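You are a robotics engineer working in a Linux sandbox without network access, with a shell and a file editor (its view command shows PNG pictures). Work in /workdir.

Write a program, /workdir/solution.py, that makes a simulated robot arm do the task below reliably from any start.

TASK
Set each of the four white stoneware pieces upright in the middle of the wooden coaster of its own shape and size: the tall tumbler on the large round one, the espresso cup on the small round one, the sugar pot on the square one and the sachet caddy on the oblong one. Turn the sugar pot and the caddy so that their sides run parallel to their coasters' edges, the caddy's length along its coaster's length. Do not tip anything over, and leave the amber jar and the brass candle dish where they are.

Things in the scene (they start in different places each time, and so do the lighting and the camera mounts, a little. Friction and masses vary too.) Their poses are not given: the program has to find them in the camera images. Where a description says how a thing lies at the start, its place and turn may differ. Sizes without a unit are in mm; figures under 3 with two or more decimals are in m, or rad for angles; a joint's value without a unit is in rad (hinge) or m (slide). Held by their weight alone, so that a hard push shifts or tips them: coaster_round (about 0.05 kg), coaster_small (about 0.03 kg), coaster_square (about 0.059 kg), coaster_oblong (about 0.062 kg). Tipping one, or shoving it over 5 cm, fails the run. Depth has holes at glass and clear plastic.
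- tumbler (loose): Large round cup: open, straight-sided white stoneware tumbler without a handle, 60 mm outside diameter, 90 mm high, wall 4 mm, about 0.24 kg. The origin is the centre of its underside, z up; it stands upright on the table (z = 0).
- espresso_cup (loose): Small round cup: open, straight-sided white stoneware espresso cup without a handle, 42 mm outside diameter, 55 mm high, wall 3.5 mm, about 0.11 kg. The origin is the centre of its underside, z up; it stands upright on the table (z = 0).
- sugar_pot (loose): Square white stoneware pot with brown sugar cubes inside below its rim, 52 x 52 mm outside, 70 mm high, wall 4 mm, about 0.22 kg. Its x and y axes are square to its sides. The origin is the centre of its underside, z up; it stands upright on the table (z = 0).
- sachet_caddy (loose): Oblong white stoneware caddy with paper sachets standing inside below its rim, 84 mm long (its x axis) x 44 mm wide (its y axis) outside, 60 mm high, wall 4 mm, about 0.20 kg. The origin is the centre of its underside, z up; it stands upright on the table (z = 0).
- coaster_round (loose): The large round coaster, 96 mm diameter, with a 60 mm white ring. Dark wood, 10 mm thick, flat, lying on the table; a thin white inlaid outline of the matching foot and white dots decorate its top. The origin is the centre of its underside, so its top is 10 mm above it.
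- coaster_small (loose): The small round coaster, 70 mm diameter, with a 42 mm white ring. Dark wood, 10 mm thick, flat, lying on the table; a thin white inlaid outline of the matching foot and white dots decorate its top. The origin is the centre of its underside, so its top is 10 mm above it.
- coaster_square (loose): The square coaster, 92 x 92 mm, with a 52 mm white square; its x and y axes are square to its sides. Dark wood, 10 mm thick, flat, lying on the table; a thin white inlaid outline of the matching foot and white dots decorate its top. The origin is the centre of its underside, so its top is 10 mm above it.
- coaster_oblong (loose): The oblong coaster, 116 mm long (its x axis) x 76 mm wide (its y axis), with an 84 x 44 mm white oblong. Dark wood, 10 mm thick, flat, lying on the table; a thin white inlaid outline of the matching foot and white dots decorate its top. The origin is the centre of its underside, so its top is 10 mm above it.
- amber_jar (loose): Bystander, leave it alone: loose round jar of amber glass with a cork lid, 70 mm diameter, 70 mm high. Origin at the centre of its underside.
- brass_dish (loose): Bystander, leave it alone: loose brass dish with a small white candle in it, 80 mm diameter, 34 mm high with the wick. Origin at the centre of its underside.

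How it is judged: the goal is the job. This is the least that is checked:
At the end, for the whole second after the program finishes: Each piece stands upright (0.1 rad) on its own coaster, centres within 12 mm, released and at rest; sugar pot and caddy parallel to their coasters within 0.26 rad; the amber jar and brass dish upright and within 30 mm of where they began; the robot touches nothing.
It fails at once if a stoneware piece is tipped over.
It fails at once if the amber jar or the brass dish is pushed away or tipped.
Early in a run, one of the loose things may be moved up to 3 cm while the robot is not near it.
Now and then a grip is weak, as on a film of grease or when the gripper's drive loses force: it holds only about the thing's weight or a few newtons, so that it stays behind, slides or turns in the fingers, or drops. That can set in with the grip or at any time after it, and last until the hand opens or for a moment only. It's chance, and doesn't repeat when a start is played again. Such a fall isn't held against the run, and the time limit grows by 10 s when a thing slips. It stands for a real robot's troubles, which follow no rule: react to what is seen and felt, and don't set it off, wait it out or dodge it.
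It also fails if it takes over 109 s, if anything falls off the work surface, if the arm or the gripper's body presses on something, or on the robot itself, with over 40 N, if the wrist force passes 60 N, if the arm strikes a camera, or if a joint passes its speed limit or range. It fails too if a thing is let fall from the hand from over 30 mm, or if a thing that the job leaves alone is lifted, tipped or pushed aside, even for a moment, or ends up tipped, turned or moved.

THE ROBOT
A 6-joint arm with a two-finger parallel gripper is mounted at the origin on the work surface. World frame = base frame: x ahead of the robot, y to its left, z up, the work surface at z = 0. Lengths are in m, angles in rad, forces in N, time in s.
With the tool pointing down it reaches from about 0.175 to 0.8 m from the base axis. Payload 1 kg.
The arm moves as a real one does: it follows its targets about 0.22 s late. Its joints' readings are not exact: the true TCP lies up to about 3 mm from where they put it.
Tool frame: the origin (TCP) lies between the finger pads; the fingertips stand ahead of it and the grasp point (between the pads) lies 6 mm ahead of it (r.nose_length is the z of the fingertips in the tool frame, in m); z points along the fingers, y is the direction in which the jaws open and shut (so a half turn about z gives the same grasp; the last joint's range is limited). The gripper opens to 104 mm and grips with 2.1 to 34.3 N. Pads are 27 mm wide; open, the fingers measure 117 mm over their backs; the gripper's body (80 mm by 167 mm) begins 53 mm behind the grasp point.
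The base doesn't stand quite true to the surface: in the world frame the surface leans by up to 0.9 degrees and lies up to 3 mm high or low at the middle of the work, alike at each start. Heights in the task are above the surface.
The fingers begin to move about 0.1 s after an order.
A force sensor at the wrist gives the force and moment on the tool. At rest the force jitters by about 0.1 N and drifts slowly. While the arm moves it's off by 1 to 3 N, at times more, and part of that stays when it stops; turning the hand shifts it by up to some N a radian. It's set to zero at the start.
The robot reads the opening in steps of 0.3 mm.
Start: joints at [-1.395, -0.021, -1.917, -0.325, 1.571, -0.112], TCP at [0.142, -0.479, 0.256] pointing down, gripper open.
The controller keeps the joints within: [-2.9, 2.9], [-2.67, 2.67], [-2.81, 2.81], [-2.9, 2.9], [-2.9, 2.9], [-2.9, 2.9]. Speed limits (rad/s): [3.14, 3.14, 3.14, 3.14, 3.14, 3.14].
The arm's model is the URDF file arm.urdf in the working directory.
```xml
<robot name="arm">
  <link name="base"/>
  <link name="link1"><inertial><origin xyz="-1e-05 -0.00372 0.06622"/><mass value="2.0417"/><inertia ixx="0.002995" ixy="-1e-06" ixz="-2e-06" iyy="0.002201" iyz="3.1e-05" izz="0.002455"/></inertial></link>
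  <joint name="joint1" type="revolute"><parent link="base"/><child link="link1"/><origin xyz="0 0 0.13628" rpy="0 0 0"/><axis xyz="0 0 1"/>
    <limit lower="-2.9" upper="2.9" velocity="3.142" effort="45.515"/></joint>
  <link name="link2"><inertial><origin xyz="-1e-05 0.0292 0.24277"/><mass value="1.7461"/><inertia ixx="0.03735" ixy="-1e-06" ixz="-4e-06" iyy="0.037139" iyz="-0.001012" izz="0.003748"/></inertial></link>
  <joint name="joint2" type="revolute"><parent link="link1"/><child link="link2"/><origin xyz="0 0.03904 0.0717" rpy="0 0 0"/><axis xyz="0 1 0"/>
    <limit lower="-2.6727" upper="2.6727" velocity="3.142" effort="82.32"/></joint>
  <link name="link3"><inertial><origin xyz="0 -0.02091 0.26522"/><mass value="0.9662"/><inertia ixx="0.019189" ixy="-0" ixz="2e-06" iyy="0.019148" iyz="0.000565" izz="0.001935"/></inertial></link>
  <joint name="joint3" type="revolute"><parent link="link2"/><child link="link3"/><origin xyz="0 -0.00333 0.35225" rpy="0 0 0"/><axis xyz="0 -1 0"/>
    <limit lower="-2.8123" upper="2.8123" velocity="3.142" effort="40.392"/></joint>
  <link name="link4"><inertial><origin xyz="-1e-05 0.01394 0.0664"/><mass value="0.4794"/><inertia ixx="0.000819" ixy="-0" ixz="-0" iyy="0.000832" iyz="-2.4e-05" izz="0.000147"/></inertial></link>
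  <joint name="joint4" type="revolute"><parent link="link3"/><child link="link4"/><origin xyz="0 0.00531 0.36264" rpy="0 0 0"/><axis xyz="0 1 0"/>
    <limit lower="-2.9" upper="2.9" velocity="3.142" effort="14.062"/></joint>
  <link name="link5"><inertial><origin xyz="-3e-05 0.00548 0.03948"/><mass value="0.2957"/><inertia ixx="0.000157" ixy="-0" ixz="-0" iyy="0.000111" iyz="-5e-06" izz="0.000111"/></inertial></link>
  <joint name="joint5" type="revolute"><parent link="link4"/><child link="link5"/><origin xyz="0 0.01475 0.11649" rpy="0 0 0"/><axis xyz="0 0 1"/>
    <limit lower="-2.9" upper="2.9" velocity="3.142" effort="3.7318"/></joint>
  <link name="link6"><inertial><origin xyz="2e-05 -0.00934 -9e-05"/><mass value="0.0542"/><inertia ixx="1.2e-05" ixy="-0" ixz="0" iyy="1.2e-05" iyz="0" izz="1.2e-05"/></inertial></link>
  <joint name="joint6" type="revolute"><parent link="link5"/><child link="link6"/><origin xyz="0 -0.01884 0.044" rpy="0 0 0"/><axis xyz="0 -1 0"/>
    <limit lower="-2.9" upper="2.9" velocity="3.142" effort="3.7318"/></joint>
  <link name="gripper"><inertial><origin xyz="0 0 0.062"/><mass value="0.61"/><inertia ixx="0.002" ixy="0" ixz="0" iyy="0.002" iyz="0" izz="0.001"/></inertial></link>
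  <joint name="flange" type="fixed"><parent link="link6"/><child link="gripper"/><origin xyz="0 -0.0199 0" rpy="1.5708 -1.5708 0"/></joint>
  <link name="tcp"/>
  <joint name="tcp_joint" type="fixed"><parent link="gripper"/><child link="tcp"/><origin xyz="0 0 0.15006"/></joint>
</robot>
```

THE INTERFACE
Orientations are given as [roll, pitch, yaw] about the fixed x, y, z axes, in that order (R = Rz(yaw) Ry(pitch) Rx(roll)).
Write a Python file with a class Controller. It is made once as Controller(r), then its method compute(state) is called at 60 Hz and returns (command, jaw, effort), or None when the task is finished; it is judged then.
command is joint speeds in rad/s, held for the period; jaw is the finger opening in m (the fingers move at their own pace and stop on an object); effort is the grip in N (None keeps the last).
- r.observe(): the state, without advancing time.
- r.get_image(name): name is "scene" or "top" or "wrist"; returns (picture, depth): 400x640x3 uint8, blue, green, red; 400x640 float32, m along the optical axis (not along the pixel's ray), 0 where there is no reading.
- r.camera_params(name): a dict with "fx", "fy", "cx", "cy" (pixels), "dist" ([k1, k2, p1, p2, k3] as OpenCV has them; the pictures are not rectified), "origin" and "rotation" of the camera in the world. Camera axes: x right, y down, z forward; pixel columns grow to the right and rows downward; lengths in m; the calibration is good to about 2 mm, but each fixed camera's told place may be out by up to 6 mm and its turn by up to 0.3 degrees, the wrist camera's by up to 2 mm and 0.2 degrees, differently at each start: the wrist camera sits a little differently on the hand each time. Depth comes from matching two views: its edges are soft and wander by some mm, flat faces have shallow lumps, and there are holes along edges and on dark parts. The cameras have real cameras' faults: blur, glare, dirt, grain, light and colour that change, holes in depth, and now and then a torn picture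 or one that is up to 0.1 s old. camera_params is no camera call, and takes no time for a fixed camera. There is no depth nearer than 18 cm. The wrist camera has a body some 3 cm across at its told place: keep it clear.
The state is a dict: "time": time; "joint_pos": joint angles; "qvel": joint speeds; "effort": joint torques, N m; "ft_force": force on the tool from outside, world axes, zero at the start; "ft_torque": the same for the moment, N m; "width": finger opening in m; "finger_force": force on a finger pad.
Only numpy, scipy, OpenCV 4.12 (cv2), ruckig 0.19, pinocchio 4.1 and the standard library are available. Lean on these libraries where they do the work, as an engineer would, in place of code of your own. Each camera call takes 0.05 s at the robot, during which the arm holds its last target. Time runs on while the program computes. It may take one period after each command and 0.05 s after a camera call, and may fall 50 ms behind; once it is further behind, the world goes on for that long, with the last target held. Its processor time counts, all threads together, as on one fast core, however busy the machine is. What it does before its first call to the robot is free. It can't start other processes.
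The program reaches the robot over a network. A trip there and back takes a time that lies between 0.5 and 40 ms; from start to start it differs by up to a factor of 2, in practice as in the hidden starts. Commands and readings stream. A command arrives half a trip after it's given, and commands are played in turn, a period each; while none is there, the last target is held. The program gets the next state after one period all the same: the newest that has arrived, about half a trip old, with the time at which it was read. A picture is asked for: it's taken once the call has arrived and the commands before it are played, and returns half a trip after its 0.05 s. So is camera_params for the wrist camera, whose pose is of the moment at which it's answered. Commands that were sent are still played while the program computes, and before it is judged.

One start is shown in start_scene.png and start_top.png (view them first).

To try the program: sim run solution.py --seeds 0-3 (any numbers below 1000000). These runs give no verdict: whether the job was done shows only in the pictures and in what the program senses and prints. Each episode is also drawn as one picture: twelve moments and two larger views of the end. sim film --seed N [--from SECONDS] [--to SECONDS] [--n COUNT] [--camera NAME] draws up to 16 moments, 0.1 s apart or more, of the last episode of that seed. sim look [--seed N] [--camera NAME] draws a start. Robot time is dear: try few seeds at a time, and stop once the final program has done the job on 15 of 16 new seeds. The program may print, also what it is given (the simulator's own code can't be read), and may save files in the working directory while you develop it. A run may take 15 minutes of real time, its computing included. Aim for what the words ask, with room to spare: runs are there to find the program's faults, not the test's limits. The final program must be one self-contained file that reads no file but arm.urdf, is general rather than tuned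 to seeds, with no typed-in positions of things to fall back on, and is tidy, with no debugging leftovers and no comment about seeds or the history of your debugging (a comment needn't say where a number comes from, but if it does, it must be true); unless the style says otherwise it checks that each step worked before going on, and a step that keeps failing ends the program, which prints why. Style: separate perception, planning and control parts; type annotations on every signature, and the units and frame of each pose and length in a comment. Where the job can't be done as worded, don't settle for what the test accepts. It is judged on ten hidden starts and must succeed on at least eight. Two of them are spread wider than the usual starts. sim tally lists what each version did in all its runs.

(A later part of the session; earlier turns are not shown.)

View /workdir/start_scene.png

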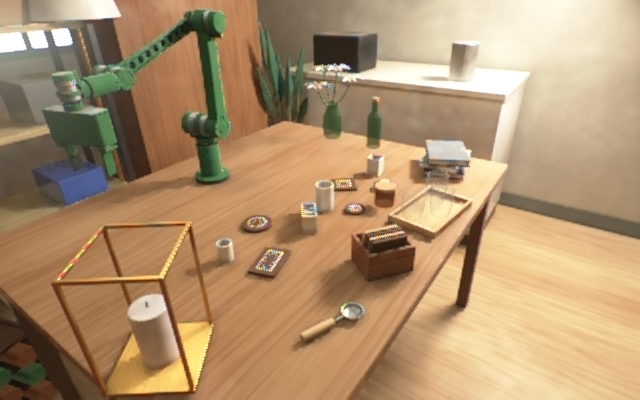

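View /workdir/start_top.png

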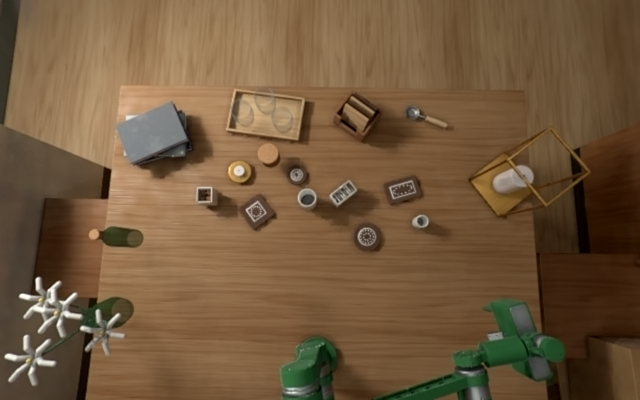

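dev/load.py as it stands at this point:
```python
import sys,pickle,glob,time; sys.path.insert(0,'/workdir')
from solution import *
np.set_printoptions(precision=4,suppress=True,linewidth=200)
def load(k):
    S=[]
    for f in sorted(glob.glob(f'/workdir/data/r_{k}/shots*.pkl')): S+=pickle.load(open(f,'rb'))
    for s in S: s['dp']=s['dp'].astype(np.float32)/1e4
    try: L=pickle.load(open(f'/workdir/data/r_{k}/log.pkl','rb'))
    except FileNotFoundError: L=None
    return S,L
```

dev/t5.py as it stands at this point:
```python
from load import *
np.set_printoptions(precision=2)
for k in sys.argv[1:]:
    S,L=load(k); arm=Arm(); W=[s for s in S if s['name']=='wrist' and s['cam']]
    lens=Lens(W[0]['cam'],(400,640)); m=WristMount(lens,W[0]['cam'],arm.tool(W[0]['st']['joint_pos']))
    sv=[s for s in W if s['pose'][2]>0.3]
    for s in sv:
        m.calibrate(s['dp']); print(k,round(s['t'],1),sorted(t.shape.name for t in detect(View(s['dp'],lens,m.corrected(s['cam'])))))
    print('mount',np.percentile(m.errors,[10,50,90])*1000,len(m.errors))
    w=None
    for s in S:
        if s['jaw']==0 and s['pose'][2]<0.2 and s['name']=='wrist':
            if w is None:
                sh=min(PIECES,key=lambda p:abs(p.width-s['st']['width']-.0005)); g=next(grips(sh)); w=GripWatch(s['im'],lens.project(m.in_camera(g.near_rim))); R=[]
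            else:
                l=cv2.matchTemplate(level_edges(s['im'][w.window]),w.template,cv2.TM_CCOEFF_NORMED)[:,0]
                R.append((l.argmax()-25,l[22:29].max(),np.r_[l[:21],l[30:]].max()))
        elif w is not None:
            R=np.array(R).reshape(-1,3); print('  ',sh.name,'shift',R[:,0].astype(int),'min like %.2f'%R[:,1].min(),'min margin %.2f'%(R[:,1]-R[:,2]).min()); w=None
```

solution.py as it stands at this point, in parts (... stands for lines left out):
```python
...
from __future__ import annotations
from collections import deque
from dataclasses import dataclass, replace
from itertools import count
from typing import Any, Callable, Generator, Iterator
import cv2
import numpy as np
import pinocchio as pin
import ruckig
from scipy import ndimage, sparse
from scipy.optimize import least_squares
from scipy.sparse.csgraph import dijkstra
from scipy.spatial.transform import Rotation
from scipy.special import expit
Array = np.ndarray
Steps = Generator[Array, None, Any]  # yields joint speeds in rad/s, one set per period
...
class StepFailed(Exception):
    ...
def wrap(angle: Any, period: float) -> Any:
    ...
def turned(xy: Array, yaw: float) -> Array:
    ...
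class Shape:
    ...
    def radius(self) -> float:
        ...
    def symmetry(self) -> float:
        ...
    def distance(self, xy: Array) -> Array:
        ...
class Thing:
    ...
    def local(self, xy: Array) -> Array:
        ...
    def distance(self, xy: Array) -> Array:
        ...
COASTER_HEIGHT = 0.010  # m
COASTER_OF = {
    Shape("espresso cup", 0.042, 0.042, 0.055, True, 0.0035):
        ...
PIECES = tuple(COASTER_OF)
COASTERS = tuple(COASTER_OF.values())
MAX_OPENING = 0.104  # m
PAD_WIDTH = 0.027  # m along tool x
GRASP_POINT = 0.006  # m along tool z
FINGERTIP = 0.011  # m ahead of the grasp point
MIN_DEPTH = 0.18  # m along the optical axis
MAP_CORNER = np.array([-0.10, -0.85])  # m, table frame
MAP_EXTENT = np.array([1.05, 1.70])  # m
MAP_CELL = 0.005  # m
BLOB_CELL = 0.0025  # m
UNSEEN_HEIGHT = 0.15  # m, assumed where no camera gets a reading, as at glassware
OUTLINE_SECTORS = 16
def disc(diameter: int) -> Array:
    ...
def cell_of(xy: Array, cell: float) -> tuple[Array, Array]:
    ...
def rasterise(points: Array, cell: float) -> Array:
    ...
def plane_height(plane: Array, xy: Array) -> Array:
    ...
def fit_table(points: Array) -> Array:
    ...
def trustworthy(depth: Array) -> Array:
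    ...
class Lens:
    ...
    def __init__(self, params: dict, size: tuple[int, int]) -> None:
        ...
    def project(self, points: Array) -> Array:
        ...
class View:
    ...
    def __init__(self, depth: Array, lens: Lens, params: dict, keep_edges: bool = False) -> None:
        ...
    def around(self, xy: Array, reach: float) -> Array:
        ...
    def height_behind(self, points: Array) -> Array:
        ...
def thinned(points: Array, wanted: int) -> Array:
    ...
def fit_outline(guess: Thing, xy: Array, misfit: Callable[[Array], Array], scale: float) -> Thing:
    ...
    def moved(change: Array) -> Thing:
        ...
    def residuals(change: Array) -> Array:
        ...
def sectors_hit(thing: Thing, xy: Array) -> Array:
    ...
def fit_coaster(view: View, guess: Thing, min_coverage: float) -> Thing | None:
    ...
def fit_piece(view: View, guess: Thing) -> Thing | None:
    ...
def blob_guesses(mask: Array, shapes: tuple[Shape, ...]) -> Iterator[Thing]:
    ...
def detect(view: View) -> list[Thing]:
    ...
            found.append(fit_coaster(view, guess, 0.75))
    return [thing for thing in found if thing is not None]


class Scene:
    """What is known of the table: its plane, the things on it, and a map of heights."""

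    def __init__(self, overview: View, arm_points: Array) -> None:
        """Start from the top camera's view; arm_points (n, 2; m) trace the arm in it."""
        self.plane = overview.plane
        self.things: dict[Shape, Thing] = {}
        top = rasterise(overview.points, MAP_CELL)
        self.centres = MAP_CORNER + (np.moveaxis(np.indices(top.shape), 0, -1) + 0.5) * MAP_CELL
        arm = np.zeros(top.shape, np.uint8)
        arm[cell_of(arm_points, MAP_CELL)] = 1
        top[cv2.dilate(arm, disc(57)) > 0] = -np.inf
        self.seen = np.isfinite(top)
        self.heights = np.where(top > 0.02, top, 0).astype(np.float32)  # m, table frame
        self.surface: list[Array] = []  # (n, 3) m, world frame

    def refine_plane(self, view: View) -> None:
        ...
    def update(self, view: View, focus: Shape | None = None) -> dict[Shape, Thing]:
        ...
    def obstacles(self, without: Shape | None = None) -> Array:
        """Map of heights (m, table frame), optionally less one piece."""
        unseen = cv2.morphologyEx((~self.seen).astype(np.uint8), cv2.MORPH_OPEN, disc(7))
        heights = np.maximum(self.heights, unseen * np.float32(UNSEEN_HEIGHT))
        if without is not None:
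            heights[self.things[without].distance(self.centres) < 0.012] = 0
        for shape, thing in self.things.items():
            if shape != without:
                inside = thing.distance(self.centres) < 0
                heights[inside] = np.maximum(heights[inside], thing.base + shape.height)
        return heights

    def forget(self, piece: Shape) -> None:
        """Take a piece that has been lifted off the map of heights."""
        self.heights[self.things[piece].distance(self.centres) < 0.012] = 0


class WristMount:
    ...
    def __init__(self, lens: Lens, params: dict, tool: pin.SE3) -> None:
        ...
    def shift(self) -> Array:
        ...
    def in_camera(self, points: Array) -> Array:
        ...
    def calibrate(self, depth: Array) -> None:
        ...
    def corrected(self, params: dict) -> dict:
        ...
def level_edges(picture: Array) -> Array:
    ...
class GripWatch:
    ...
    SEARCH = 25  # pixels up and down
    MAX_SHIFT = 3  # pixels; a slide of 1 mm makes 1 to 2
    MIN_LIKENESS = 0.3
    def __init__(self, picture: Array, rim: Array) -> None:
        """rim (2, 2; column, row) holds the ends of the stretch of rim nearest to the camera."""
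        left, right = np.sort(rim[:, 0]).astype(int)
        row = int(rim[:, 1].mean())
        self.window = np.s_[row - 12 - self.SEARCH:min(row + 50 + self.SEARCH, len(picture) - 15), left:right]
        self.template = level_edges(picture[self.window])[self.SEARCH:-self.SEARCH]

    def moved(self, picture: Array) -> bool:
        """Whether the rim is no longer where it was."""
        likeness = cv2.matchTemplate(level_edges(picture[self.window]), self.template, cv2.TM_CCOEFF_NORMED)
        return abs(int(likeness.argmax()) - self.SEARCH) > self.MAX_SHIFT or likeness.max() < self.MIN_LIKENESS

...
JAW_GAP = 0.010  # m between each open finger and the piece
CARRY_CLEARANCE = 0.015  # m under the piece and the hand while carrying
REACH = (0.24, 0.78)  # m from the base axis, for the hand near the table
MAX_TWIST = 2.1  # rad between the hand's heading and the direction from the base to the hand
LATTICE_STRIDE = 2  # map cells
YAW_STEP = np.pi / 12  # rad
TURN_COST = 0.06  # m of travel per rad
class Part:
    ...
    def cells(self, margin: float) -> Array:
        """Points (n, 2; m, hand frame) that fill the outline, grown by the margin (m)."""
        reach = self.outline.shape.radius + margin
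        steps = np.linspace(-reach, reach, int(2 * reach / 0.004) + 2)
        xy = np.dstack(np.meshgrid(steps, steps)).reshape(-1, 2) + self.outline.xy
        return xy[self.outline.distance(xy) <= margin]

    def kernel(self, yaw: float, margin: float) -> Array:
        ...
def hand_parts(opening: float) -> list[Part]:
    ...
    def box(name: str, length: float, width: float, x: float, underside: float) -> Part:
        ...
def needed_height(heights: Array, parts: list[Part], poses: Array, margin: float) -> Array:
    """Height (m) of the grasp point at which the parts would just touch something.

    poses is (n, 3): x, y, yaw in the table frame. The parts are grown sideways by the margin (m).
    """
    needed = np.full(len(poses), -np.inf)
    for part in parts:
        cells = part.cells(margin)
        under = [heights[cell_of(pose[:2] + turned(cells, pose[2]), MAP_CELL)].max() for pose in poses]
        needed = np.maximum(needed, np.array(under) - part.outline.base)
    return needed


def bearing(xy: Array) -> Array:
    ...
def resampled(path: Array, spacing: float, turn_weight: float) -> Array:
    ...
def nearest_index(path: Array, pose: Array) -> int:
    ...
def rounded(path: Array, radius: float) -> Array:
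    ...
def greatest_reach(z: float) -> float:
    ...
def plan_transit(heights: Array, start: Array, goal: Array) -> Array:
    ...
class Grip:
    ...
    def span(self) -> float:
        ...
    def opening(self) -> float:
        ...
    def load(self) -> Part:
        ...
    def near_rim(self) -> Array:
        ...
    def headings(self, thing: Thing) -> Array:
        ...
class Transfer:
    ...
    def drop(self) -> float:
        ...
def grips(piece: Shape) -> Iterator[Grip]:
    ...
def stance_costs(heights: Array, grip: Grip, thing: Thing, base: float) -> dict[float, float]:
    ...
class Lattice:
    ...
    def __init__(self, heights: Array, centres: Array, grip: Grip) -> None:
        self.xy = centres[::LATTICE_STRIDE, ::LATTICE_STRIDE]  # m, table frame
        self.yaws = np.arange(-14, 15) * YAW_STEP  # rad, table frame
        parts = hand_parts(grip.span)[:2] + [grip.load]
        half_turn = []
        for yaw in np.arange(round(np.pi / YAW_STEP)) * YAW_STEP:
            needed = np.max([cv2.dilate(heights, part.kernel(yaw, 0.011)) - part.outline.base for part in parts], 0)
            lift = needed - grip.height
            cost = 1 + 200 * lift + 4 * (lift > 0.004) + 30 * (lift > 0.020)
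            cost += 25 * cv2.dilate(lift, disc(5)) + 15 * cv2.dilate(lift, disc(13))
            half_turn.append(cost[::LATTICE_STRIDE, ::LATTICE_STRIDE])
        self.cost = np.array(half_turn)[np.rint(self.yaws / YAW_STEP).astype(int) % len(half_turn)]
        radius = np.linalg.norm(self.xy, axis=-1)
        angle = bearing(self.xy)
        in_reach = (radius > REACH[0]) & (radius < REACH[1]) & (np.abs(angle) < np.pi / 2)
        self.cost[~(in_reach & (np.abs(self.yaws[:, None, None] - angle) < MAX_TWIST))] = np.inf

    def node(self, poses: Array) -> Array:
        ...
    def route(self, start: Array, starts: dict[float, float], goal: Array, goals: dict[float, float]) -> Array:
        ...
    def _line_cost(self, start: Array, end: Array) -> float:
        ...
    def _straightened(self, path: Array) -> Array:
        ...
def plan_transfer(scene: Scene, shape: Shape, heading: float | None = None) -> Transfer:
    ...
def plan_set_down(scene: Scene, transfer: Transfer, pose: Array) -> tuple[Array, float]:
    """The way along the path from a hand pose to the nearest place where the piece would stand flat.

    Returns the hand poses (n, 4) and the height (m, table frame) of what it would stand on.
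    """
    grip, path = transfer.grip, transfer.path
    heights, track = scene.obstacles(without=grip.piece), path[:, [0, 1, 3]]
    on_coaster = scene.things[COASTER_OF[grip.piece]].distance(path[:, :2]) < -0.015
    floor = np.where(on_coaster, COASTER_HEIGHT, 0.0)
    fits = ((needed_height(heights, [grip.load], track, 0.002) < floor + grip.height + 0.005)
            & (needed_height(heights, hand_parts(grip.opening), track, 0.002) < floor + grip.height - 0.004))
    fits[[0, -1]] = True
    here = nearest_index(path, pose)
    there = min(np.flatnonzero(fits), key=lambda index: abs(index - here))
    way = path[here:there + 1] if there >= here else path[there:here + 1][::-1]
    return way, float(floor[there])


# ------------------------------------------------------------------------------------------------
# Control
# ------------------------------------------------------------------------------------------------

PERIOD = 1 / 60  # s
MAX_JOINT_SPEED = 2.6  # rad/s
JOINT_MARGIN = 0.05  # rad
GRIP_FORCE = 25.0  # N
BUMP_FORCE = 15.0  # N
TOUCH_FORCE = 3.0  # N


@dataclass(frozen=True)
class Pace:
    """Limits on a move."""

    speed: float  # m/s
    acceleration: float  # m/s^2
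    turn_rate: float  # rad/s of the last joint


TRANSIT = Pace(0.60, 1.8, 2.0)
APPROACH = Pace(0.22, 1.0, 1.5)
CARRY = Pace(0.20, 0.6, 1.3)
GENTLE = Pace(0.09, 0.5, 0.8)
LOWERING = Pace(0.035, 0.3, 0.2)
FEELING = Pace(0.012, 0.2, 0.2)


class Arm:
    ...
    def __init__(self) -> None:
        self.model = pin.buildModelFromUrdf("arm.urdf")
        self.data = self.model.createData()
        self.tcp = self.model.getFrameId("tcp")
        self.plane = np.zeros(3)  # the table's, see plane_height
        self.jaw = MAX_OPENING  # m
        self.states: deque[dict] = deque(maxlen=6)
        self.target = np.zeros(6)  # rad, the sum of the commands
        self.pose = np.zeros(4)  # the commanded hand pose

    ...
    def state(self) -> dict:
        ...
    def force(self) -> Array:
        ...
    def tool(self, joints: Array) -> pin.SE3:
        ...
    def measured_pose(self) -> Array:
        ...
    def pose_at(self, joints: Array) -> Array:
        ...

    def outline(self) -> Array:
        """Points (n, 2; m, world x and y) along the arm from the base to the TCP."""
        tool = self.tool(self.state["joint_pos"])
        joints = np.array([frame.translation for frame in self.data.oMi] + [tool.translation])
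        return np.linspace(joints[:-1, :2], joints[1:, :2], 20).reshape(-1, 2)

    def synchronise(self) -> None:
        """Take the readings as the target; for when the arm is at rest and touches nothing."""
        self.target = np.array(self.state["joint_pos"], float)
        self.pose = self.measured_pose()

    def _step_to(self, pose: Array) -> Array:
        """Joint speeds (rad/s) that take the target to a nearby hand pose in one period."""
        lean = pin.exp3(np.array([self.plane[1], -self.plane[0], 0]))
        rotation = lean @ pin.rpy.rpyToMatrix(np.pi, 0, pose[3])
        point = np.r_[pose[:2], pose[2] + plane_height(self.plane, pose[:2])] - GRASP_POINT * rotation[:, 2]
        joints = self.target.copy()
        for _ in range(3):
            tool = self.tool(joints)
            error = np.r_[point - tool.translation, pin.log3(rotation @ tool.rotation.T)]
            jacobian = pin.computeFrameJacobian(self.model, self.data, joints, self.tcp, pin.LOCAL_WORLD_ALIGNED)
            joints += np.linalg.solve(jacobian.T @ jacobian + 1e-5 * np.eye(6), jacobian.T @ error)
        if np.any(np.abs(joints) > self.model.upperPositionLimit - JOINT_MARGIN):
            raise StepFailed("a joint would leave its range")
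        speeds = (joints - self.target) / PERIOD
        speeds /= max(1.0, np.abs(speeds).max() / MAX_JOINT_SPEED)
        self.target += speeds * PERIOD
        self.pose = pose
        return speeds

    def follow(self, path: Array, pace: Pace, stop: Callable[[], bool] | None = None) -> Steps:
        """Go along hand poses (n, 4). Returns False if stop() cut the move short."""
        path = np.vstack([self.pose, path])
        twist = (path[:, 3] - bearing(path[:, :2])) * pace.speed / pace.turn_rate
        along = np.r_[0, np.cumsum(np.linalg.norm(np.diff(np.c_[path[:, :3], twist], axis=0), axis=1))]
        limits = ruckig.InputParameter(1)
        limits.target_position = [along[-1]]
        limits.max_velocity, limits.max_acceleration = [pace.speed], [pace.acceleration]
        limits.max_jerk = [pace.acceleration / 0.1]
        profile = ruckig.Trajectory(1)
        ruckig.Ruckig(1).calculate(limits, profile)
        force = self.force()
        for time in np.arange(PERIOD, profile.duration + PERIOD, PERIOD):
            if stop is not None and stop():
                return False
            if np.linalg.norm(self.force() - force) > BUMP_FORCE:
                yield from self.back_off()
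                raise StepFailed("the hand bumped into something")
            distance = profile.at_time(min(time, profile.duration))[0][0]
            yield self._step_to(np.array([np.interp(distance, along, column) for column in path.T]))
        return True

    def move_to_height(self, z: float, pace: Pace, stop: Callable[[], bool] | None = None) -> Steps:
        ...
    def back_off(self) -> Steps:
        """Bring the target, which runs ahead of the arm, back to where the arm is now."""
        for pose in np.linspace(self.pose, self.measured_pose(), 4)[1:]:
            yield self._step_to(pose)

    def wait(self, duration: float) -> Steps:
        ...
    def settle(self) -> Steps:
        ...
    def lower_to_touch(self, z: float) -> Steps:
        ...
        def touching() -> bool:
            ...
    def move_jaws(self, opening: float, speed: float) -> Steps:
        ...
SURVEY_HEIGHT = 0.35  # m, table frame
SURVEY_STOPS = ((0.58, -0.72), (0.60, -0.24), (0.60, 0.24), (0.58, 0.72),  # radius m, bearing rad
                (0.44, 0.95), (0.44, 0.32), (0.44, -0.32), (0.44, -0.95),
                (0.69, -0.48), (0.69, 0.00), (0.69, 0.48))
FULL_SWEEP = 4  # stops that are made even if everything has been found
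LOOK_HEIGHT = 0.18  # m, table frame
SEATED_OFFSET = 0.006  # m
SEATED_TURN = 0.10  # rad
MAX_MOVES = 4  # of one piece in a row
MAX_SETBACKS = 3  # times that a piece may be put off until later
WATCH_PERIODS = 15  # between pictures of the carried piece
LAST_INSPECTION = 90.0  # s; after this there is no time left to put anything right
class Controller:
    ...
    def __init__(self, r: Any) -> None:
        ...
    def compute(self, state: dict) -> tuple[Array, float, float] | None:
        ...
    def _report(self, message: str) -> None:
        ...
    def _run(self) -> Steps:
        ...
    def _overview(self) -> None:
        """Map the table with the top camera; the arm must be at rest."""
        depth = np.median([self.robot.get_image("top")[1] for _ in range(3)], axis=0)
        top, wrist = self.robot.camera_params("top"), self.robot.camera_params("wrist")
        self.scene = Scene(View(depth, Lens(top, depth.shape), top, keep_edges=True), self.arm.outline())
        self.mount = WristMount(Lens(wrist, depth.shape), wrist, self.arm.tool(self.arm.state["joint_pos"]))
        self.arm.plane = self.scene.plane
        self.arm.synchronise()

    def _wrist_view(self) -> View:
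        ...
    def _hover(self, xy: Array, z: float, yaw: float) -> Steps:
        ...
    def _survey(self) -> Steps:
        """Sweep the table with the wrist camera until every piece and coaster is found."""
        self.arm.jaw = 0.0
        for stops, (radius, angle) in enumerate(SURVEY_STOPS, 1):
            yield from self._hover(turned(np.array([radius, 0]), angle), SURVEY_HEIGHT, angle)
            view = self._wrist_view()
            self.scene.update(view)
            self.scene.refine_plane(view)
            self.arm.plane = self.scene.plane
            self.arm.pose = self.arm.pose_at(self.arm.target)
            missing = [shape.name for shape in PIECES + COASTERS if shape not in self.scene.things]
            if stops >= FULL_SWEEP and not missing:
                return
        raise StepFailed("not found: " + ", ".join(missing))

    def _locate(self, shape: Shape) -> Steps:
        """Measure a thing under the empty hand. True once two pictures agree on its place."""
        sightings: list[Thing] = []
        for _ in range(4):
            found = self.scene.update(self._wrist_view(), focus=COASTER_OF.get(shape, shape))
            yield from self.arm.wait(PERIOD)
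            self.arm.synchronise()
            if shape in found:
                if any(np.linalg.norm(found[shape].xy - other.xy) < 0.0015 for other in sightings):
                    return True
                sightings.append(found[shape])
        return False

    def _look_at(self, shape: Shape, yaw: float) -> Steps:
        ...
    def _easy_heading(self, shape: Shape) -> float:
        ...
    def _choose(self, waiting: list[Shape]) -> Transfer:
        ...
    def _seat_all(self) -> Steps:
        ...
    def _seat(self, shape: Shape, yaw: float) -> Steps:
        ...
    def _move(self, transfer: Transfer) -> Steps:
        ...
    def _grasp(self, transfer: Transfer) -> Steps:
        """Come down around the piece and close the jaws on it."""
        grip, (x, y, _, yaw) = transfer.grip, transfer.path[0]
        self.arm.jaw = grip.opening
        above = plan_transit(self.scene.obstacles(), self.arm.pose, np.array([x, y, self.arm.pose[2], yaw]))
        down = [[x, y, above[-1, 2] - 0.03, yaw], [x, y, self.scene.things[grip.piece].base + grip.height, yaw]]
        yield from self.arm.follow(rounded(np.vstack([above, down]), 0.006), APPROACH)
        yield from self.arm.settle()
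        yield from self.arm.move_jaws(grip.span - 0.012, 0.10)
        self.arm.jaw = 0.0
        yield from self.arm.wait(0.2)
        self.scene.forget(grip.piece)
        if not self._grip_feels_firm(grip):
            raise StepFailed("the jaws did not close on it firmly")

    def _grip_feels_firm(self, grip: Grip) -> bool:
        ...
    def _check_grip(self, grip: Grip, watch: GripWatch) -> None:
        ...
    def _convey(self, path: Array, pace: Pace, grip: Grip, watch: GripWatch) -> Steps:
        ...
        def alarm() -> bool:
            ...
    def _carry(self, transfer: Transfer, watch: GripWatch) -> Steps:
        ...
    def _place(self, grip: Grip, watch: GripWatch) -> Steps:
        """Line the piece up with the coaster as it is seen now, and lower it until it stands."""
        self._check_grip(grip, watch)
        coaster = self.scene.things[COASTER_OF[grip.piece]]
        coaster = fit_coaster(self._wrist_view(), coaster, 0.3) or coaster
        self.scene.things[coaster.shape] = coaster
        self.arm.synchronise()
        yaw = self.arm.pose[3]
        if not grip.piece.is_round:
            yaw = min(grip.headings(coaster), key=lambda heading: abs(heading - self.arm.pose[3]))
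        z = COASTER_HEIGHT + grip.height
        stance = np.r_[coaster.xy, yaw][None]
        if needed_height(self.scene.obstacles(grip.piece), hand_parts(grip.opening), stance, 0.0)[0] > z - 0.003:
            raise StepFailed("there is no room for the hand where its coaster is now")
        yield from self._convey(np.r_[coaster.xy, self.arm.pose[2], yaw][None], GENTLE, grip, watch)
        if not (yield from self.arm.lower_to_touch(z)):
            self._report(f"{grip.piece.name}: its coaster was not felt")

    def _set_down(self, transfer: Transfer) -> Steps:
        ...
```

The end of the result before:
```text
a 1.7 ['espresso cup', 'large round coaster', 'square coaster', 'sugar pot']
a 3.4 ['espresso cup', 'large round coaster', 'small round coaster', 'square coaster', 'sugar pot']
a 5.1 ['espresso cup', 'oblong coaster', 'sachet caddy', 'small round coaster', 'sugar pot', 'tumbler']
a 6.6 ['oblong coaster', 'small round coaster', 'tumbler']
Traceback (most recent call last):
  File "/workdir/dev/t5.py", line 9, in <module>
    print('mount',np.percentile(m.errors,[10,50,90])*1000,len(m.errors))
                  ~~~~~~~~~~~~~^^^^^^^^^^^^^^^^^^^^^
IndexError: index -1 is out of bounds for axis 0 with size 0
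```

```bash
cd /workdir; export OMP_NUM_THREADS=1; sed -i 's/np.percentile(m.errors,/np.percentile(m.errors or [0],/' dev/t5.py; python3 dev/t5.py a 7687_2161 7688_6260 7690_3529
cat > dev/scene.py <<'EOF'
from load import *
def build(k,until=1e9):
    S,L=load(k); arm=Arm(); arm.states.append(L[0][0])
    top=[s['cam'] for s in S[:3] if s['cam']][0]
    sc=Scene(View(np.median([s['dp'] for s in S[:3]],axis=0),Lens(top,(400,640)),top,True),arm.outline())
    W=[s for s in S if s['name']=='wrist' and s['cam'] and s['pose'][2]>.15 and s['t']<until]
    lens=Lens(W[0]['cam'],(400,640))
    for s in W: sc.update(View(s['dp'],lens,s['cam']))
    return sc
def draw(sc,paths=()):
    im=cv2.resize(cv2.applyColorMap(np.clip(sc.obstacles()/.16*255,0,255).astype(np.uint8),cv2.COLORMAP_TURBO),None,fx=3,fy=3,interpolation=0)
    for p in paths:
        px=((p[:,:2]-MAP_CORNER)/MAP_CELL*3)[:,::-1].astype(np.int32); cv2.polylines(im,[px],False,(255,255,255),1)
        for q in p[::25]:
            e=np.array([q[:2]+turned(np.array([0,d]),q[3]) for d in(-.03,.03)]); cv2.polylines(im,[((e-MAP_CORNER)/MAP_CELL*3)[:,::-1].astype(np.int32)],False,(0,255,255),1)
    return np.ascontiguousarray(im[::-1,::-1])
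if __name__=='__main__':
    import cProfile,pstats
    o=[]
    for k in sys.argv[1:]:
        sc=build(k,8); pr=cProfile.Profile(); pr.enable(); P=[plan_transfer(sc,p).path for p in PIECES]; pr.disable(); o.append(draw(sc,P))
    pstats.Stats(pr).sort_stats('cumtime').print_stats(18)
    cv2.imwrite('/workdir/m.png',np.vstack(o))
EOF
python3 dev/scene.py 7688_6260 7690_3529 | cut -c1-150
```

View /workdir/m.png

```text
a 1.7 ['espresso cup', 'large round coaster', 'square coaster', 'sugar pot']
a 3.4 ['espresso cup', 'large round coaster', 'small round coaster', 'square coaster', 'sugar pot']
a 5.1 ['espresso cup', 'oblong coaster', 'sachet caddy', 'small round coaster', 'sugar pot', 'tumbler']
a 6.6 ['oblong coaster', 'small round coaster', 'tumbler']
mount [0. 0. 0.] 0
   espresso cup shift [0 0 0 0 0 0 0 0 0 0 0 0 0] min like 0.95 min margin 0.51
   sachet caddy shift [0 0 0 0 0 1 1 1 1 1 1] min like 0.67 min margin 0.25
7687_2161 1.8 ['oblong coaster', 'sachet caddy', 'small round coaster', 'tumbler']
7687_2161 3.4 ['espresso cup', 'oblong coaster', 'sachet caddy', 'small round coaster', 'square coaster', 'tumbler']
7687_2161 5.0 ['espresso cup', 'large round coaster', 'oblong coaster', 'small round coaster', 'sugar pot', 'tumbler']
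7687_2161 6.5 ['large round coaster', 'small round coaster', 'square coaster', 'sugar pot', 'tumbler']
mount [0.99 1.31 1.6 ] 80
   espresso cup shift [0 0 0 0 0 0 0 0 0 0 0] min like 0.88 min margin 0.53
   sachet caddy shift [0 0 0 0 0 0 0 0 0 0 0 0 0 0 0 0 0 0] min like 0.59 min margin 0.05
   sugar pot shift [0 0 0 0 0 0 0 0 0 0 0 0 0] min like 0.82 min margin 0.56
   tumbler shift [0 0 0 0 0 0 0 0 0 0 0 0 0 0 0 0 0] min like 0.94 min margin 0.69
7688_6260 1.8 ['small round coaster', 'square coaster', 'sugar pot', 'tumbler']
7688_6260 3.3 ['espresso cup', 'large round coaster', 'small round coaster', 'square coaster', 'sugar pot', 'tumbler']
7688_6260 4.9 ['espresso cup', 'oblong coaster', 'sachet caddy', 'square coaster', 'tumbler']
7688_6260 6.5 ['espresso cup', 'large round coaster', 'oblong coaster', 'sachet caddy']
mount [1.18 1.58 1.82] 65
   espresso cup shift [0 0 0 0 0 0 0 0 0 0 0 0 0 0 0 0 0 0 0 0 0 0] min like 0.95 min margin 0.55
   sachet caddy shift [0 0 0 0 0 0 0 0 0 0 0 0 0 0] min like 0.53 min margin 0.05
   sugar pot shift [0 0 0 0 0 0 0 0 0 0 0 0 0] min like 0.67 min margin 0.37
   tumbler shift [0 0 0 0 0 0 0 0 0 0 0 0 0] min like 0.97 min margin 0.56
7690_3529 1.8 ['large round coaster', 'sachet caddy', 'small round coaster', 'sugar pot']
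7690_3529 3.3 ['espresso cup', 'large round coaster', 'sachet caddy', 'small round coaster', 'square coaster', 'sugar pot']
7690_3529 4.9 ['espresso cup', 'large round coaster', 'oblong coaster', 'sachet caddy', 'square coaster', 'tumbler']
7690_3529 6.5 ['espresso cup', 'oblong coaster', 'square coaster']
mount [1.49 1.79 2.02] 80
   espresso cup shift [0 0 0 0 0 0 0 0 0 0 0 0 0 0 0 0 0 0 0] min like 0.80 min margin 0.38
   sachet caddy shift [ 0  0  0  0  0  0  0  0  0  0 -1 -1 -1 -1 -1 -1 -1 -1 -1 -1 -1 -1 -1 -1 -1 -1 -1 -1 -1 -1] min like 0.65 min margin 0.13
   sugar pot shift [0 0 0 0 0 0 0 0 0 0 0 0 0 0 0 0 0 0 0 0 0 0 0] min like 0.60 min margin 0.31
   tumbler shift [0 0 0 0 0 0 0 0 0 0 0 0 0 0 0 0 0 0 0 0] min like 0.94 min margin 0.64
         155471 function calls in 1.825 seconds

   Ordered by: cumulative time
   List reduced from 275 to 18 due to restriction <18>

   ncalls  tottime  percall  cumtime  percall filename:lineno(function)
        4    0.001    0.000    1.825    0.456 /workdir/solution.py:692(plan_transfer)
        4    0.087    0.022    0.631    0.158 /workdir/solution.py:626(__init__)
        4    0.404    0.101    0.603    0.151 /workdir/solution.py:649(route)
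      240    0.461    0.002    0.461    0.002 {dilate}
       36    0.060    0.002    0.374    0.010 /workdir/solution.py:490(needed_height)
      288    0.001    0.000    0.246    0.001 /workdir/solution.py:99(distance)
      288    0.040    0.000    0.217    0.001 /workdir/solution.py:78(distance)
        4    0.008    0.002    0.200    0.050 /workdir/solution.py:365(obstacles)
     3032    0.008    0.000    0.196    0.000 /workdir/solution.py:142(cell_of)
     4950    0.195    0.000    0.195    0.000 {method 'reduce' of 'numpy.ufunc' objects}
     9096    0.057    0.000    0.187    0.000 /workdir/solution.py:144(<genexpr>)
        8    0.001    0.000    0.162    0.020 /workdir/solution.py:609(stance_costs)
     3294    0.004    0.000    0.109    0.000 {method 'max' of 'numpy.ndarray' objects}
```

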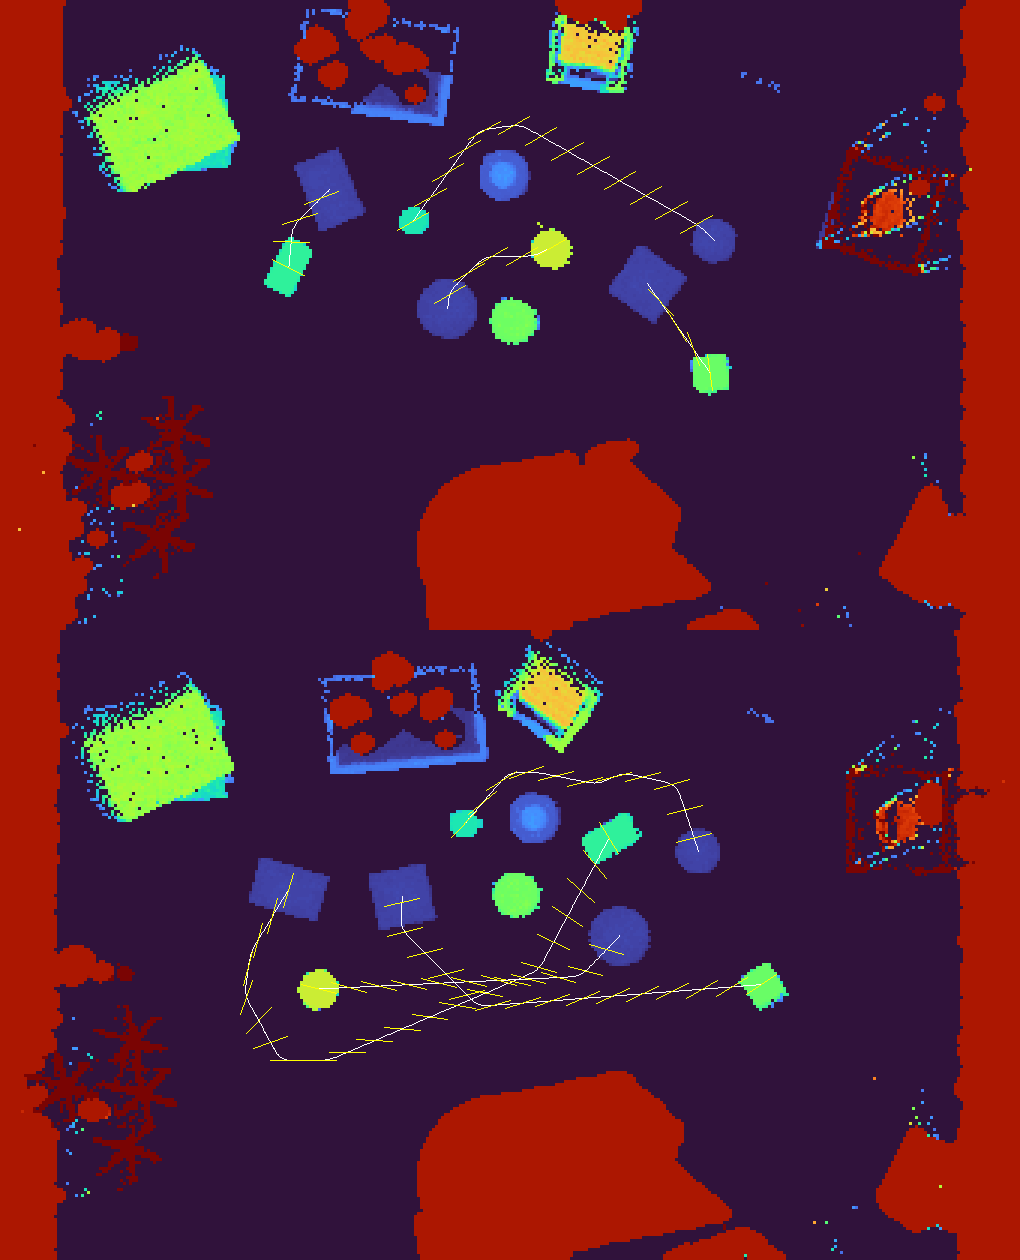

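```bash
cd /workdir; export OMP_NUM_THREADS=1; python3 - <<'EOF'
s=open('solution.py').read()
def rep(a,b,n=1):
    global s
    assert s.count(a)>=1,a
    s=s.replace(a,b)
rep('''    def __init__(self, overview: View, arm_points: Array) -> None:
        """Start from the top camera's view; arm_points (n, 2; m) trace the arm in it."""
        self.plane = overview.plane
        self.things: dict[Shape, Thing] = {}
        top = rasterise(overview.points, MAP_CELL)
''','''    def __init__(self, depth: Array, params: dict, arm_points: Array) -> None:
        """Start from the top camera's depth (m); arm_points (n, 2; m, table frame) trace the arm."""
        lens = Lens(params, depth.shape)
        overview, thin = View(depth, lens, params), View(depth, lens, params, keep_edges=True).points
        self.plane = overview.plane
        self.things: dict[Shape, Thing] = {}
        top = rasterise(np.vstack([overview.points, thin[thin[:, 2] > UNSEEN_HEIGHT]]), MAP_CELL)
''')
rep("self.scene = Scene(View(depth, Lens(top, depth.shape), top, keep_edges=True), self.arm.outline())","self.scene = Scene(depth, top, self.arm.outline())")
rep('''        heights = np.maximum(self.heights, unseen * np.float32(UNSEEN_HEIGHT))
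        if without is not None:
            heights[self.things[without].distance(self.centres) < 0.012] = 0
        for shape, thing in self.things.items():
            if shape != without:
                inside = thing.distance(self.centres) < 0
''','''        heights = np.maximum(self.heights, cv2.dilate(unseen, disc(5)) * np.float32(UNSEEN_HEIGHT))
        if without is not None:
            heights[self._cells_under(self.things[without], 0.012)] = 0
        for shape, thing in self.things.items():
            if shape != without:
                inside = self._cells_under(thing, 0.0)
''')
rep('''        self.heights[self.things[piece].distance(self.centres) < 0.012] = 0
''','''        self.heights[self._cells_under(self.things[piece], 0.012)] = 0

    def _cells_under(self, thing: Thing, margin: float) -> tuple[Array, Array]:
        """Indices of the map's cells within a margin (m) of a thing."""
        rows, columns = cell_of(thing.xy + np.array([[-1], [1]]) * (thing.shape.radius + margin), MAP_CELL)
        centres = self.centres[rows[0]:rows[1] + 1, columns[0]:columns[1] + 1]
        return cell_of(centres[thing.distance(centres) < margin], MAP_CELL)
''')
rep('''        half_turn = []
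''','''        millimetres = np.clip(heights * 1000, 0, 255).astype(np.uint8)
        half_turn = []
''')
rep('''            needed = np.max([cv2.dilate(heights, part.kernel(yaw, 0.011)) - part.outline.base for part in parts], 0)
            lift = needed - grip.height
            cost = 1 + 200 * lift + 4 * (lift > 0.004) + 30 * (lift > 0.020)
            cost += 25 * cv2.dilate(lift, disc(5)) + 15 * cv2.dilate(lift, disc(13))
            half_turn.append(cost[::LATTICE_STRIDE, ::LATTICE_STRIDE])
''','''            under = [cv2.dilate(millimetres, part.kernel(yaw, 0.011))[::LATTICE_STRIDE, ::LATTICE_STRIDE]
                     for part in parts]
            lift = np.max([top / 1000 - part.outline.base for top, part in zip(under, parts)], 0) - grip.height
            nearby = 25 * cv2.dilate(lift, disc(3)) + 15 * cv2.dilate(lift, disc(7))
            half_turn.append(1 + 200 * lift + 4 * (lift > 0.004) + 30 * (lift > 0.020) + nearby)
''')
rep('''        steps = np.linspace(-reach, reach, int(2 * reach / 0.004) + 2)''','''        steps = np.linspace(-reach, reach, int(2 * reach / 0.004) + 2)''')
rep('''        cells = part.cells(margin)
        under = [heights[cell_of(pose[:2] + turned(cells, pose[2]), MAP_CELL)].max() for pose in poses]
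        needed = np.maximum(needed, np.array(under) - part.outline.base)
''','''        cells = part.cells(margin)
        placed = np.array([pose[:2] + turned(cells, pose[2]) for pose in poses])
        needed = np.maximum(needed, heights[cell_of(placed, MAP_CELL)].max(axis=1) - part.outline.base)
''')
# watch
rep('''        self.template = level_edges(picture[self.window])[self.SEARCH:-self.SEARCH]

    def moved(self, picture: Array) -> bool:
        """Whether the rim is no longer where it was."""
        likeness = cv2.matchTemplate(level_edges(picture[self.window]), self.template, cv2.TM_CCOEFF_NORMED)
        return abs(int(likeness.argmax()) - self.SEARCH) > self.MAX_SHIFT or likeness.max() < self.MIN_LIKENESS
''','''        self.template = level_edges(picture[self.window])[self.SEARCH:-self.SEARCH].copy()

    def moved(self, picture: Array) -> bool:
        """Whether the rim is no longer where it was. The template follows the changing light."""
        edges = level_edges(picture[self.window])
        likeness = cv2.matchTemplate(edges, self.template, cv2.TM_CCOEFF_NORMED)[:, 0]
        best = int(likeness.argmax())
        if abs(best - self.SEARCH) > self.MAX_SHIFT or likeness[best] < self.MIN_LIKENESS:
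            return True
        self.template += 0.3 * (edges[best:best + len(self.template)] - self.template)
        return False
''')
# arm offset + saturation
rep('''        self.target = np.zeros(6)  # rad, the sum of the commands
''','''        self.target = np.zeros(6)  # rad, the readings that the commands so far lead to
        self.offset = np.zeros(6)  # rad, the part of the target that is not the sum of the commands
        self.offsets: list[Array] = []  # rad, samples of that offset
''')
rep('''    def synchronise(self) -> None:
        """Take the readings as the target; for when the arm is at rest and touches nothing."""
        self.target = np.array(self.state["joint_pos"], float)
        self.pose = self.measured_pose()
''','''    def synchronise(self, plane: Array) -> None:
        """Adopt the table's plane, and tie the target to the readings; the arm must be at rest.

        Friction stops the joints a little off their target, so the median of all rests is used.
        """
        self.offsets.append(self.state["joint_pos"] - self.target + self.offset)
        offset = np.median(self.offsets, axis=0)
        self.target, self.offset, self.plane = self.target + offset - self.offset, offset, plane
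        self.pose = self.pose_at(self.target)
''')
rep('''        self.arm.plane = self.scene.plane
        self.arm.synchronise()
''','''        self.arm.synchronise(self.scene.plane)
''')
rep('''            self.arm.plane = self.scene.plane
            self.arm.pose = self.arm.pose_at(self.arm.target)
''','''            yield from self.arm.wait(PERIOD)
            self.arm.synchronise(self.scene.plane)
''')
rep('''            yield from self.arm.wait(PERIOD)
            self.arm.synchronise()
            if shape in found:
                if any(np.linalg.norm(found[shape].xy - other.xy) < 0.0015 for other in sightings):
''','''            yield from self.arm.wait(PERIOD)
            if shape in found:
                if any(np.linalg.norm(found[shape].xy - other.xy) < 0.0015 for other in sightings):
                    self.arm.synchronise(self.scene.plane)
''')
rep('''        self.scene.things[coaster.shape] = coaster
        self.arm.synchronise()
''','''        self.scene.things[coaster.shape] = coaster
''')
rep('''        yield from self.arm.wait(0.2)
        self.scene.forget''','''        yield from self.arm.wait(0.15)
        self.scene.forget''')
rep('''    def _step_to(self, pose: Array) -> Array:
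        """Joint speeds (rad/s) that take the target to a nearby hand pose in one period."""''','''    def _step_to(self, pose: Array) -> Steps:
        """Take the target to a nearby hand pose: in one period, if the joints are fast enough."""''')
rep('''        speeds = (joints - self.target) / PERIOD
        speeds /= max(1.0, np.abs(speeds).max() / MAX_JOINT_SPEED)
        self.target += speeds * PERIOD
        self.pose = pose
        return speeds
''','''        change = joints - self.target
        periods = int(np.abs(change).max() / MAX_JOINT_SPEED / PERIOD) + 1
        self.target, self.pose = joints, pose
        for _ in range(periods):
            yield change / periods / PERIOD
''')
rep("yield self._step_to","yield from self._step_to")
rep('''        twist = (path[:, 3] - bearing(path[:, :2])) * pace.speed / pace.turn_rate
        along = np.r_[0, np.cumsum(np.linalg.norm(np.diff(np.c_[path[:, :3], twist], axis=0), axis=1))]
''','''        turns = np.abs(np.diff([path[:, 3] - bearing(path), bearing(path)])).max(axis=0)
        lengths = np.linalg.norm(np.diff(path[:, :3], axis=0), axis=1)
        along = np.r_[0, np.cumsum(np.maximum(lengths, turns * pace.speed / pace.turn_rate))]
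''')
rep("turn_rate: float  # rad/s of the last joint","turn_rate: float  # rad/s of the first and the last joint")
rep("TRANSIT = Pace(0.60, 1.8, 2.0)","TRANSIT = Pace(0.70, 2.2, 2.0)")
rep("APPROACH = Pace(0.22, 1.0, 1.5)","APPROACH = Pace(0.28, 1.2, 1.5)")
rep("CARRY = Pace(0.20, 0.6, 1.3)","CARRY = Pace(0.22, 0.7, 1.3)")
open('solution.py','w').write(s)
s=open('dev/scene.py').read()
s=s.replace("Scene(View(np.median([s['dp'] for s in S[:3]],axis=0),Lens(top,(400,640)),top,True),arm.outline())","Scene(np.median([s['dp'] for s in S[:3]],axis=0),top,arm.outline())")
open('dev/scene.py','w').write(s)
s=open('dev/t5.py').read()
s=s.replace("np.r_[l[:21],l[30:]].max()))","np.r_[l[:21],l[30:]].max())); w.moved(s['im'])").replace("; print(k,round(s['t'],1),sorted","; 0 and print(k,round(s['t'],1),sorted")
open('dev/t5.py','w').write(s)
EOF
python3 dev/t5.py a 7687_2161 7688_6260 7690_3529;python3 dev/scene.py 7688_6260 7690_3529 | cut -c1-150 | head -16
```

View /workdir/m.png

```text
mount [0. 0. 0.] 0
   espresso cup shift [0 0 0 0 0 0 0 0 0 0 0 0 0] min like 0.97 min margin 0.54
   sachet caddy shift [0 0 0 0 0 0 0 0 0 0 0] min like 0.78 min margin 0.39
mount [0.99 1.31 1.6 ] 80
   espresso cup shift [0 0 0 0 0 0 0 0 0 0 0] min like 0.96 min margin 0.61
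   sachet caddy shift [0 0 0 0 0 0 0 0 0 0 0 0 0 0 0 0 0 0] min like 0.85 min margin 0.33
   sugar pot shift [0 0 0 0 0 0 0 0 0 0 0 0 0] min like 0.93 min margin 0.69
   tumbler shift [0 0 0 0 0 0 0 0 0 0 0 0 0 0 0 0 0] min like 0.97 min margin 0.72
mount [1.18 1.58 1.82] 65
   espresso cup shift [0 0 0 0 0 0 0 0 0 0 0 0 0 0 0 0 0 0 0 0 0 0] min like 0.99 min margin 0.58
   sachet caddy shift [0 0 0 0 0 0 0 0 0 0 0 0 0 0] min like 0.67 min margin 0.22
   sugar pot shift [0 0 0 0 0 0 0 0 0 0 0 0 0] min like 0.78 min margin 0.62
   tumbler shift [0 0 0 0 0 0 0 0 0 0 0 0 0] min like 0.99 min margin 0.57
mount [1.49 1.79 2.02] 80
   espresso cup shift [0 0 0 0 0 0 0 0 0 0 0 0 0 0 0 0 0 0 0] min like 0.89 min margin 0.46
   sachet caddy shift [0 0 0 0 0 0 0 0 0 0 0 0 0 0 0 0 0 0 0 0 0 0 0 0 0 0 0 0 0 0] min like 0.78 min margin 0.29
   sugar pot shift [0 0 0 0 0 0 0 0 0 0 0 0 0 0 0 0 0 0 0 0 0 0 0] min like 0.94 min margin 0.67
   tumbler shift [0 0 0 0 0 0 0 0 0 0 0 0 0 0 0 0 0 0 0 0] min like 0.96 min margin 0.63
         65592 function calls in 0.873 seconds

   Ordered by: cumulative time
   List reduced from 276 to 18 due to restriction <18>

   ncalls  tottime  percall  cumtime  percall filename:lineno(function)
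        4    0.001    0.000    0.873    0.218 /workdir/solution.py:706(plan_transfer)
        4    0.300    0.075    0.471    0.118 /workdir/solution.py:663(route)
        4    0.037    0.009    0.227    0.057 /workdir/solution.py:639(__init__)
       36    0.038    0.001    0.146    0.004 /workdir/solution.py:503(needed_height)
      244    0.138    0.001    0.138    0.001 {dilate}
        8    0.001    0.000    0.085    0.011 /workdir/solution.py:622(stance_costs)
        4    0.001    0.000    0.049    0.012 /workdir/solution.py:696(_straightened)
      601    0.007    0.000    0.047    0.000 /workdir/solution.py:691(_line_cost)
      288    0.001    0.000    0.045    0.000 /workdir/solution.py:99(distance)
```

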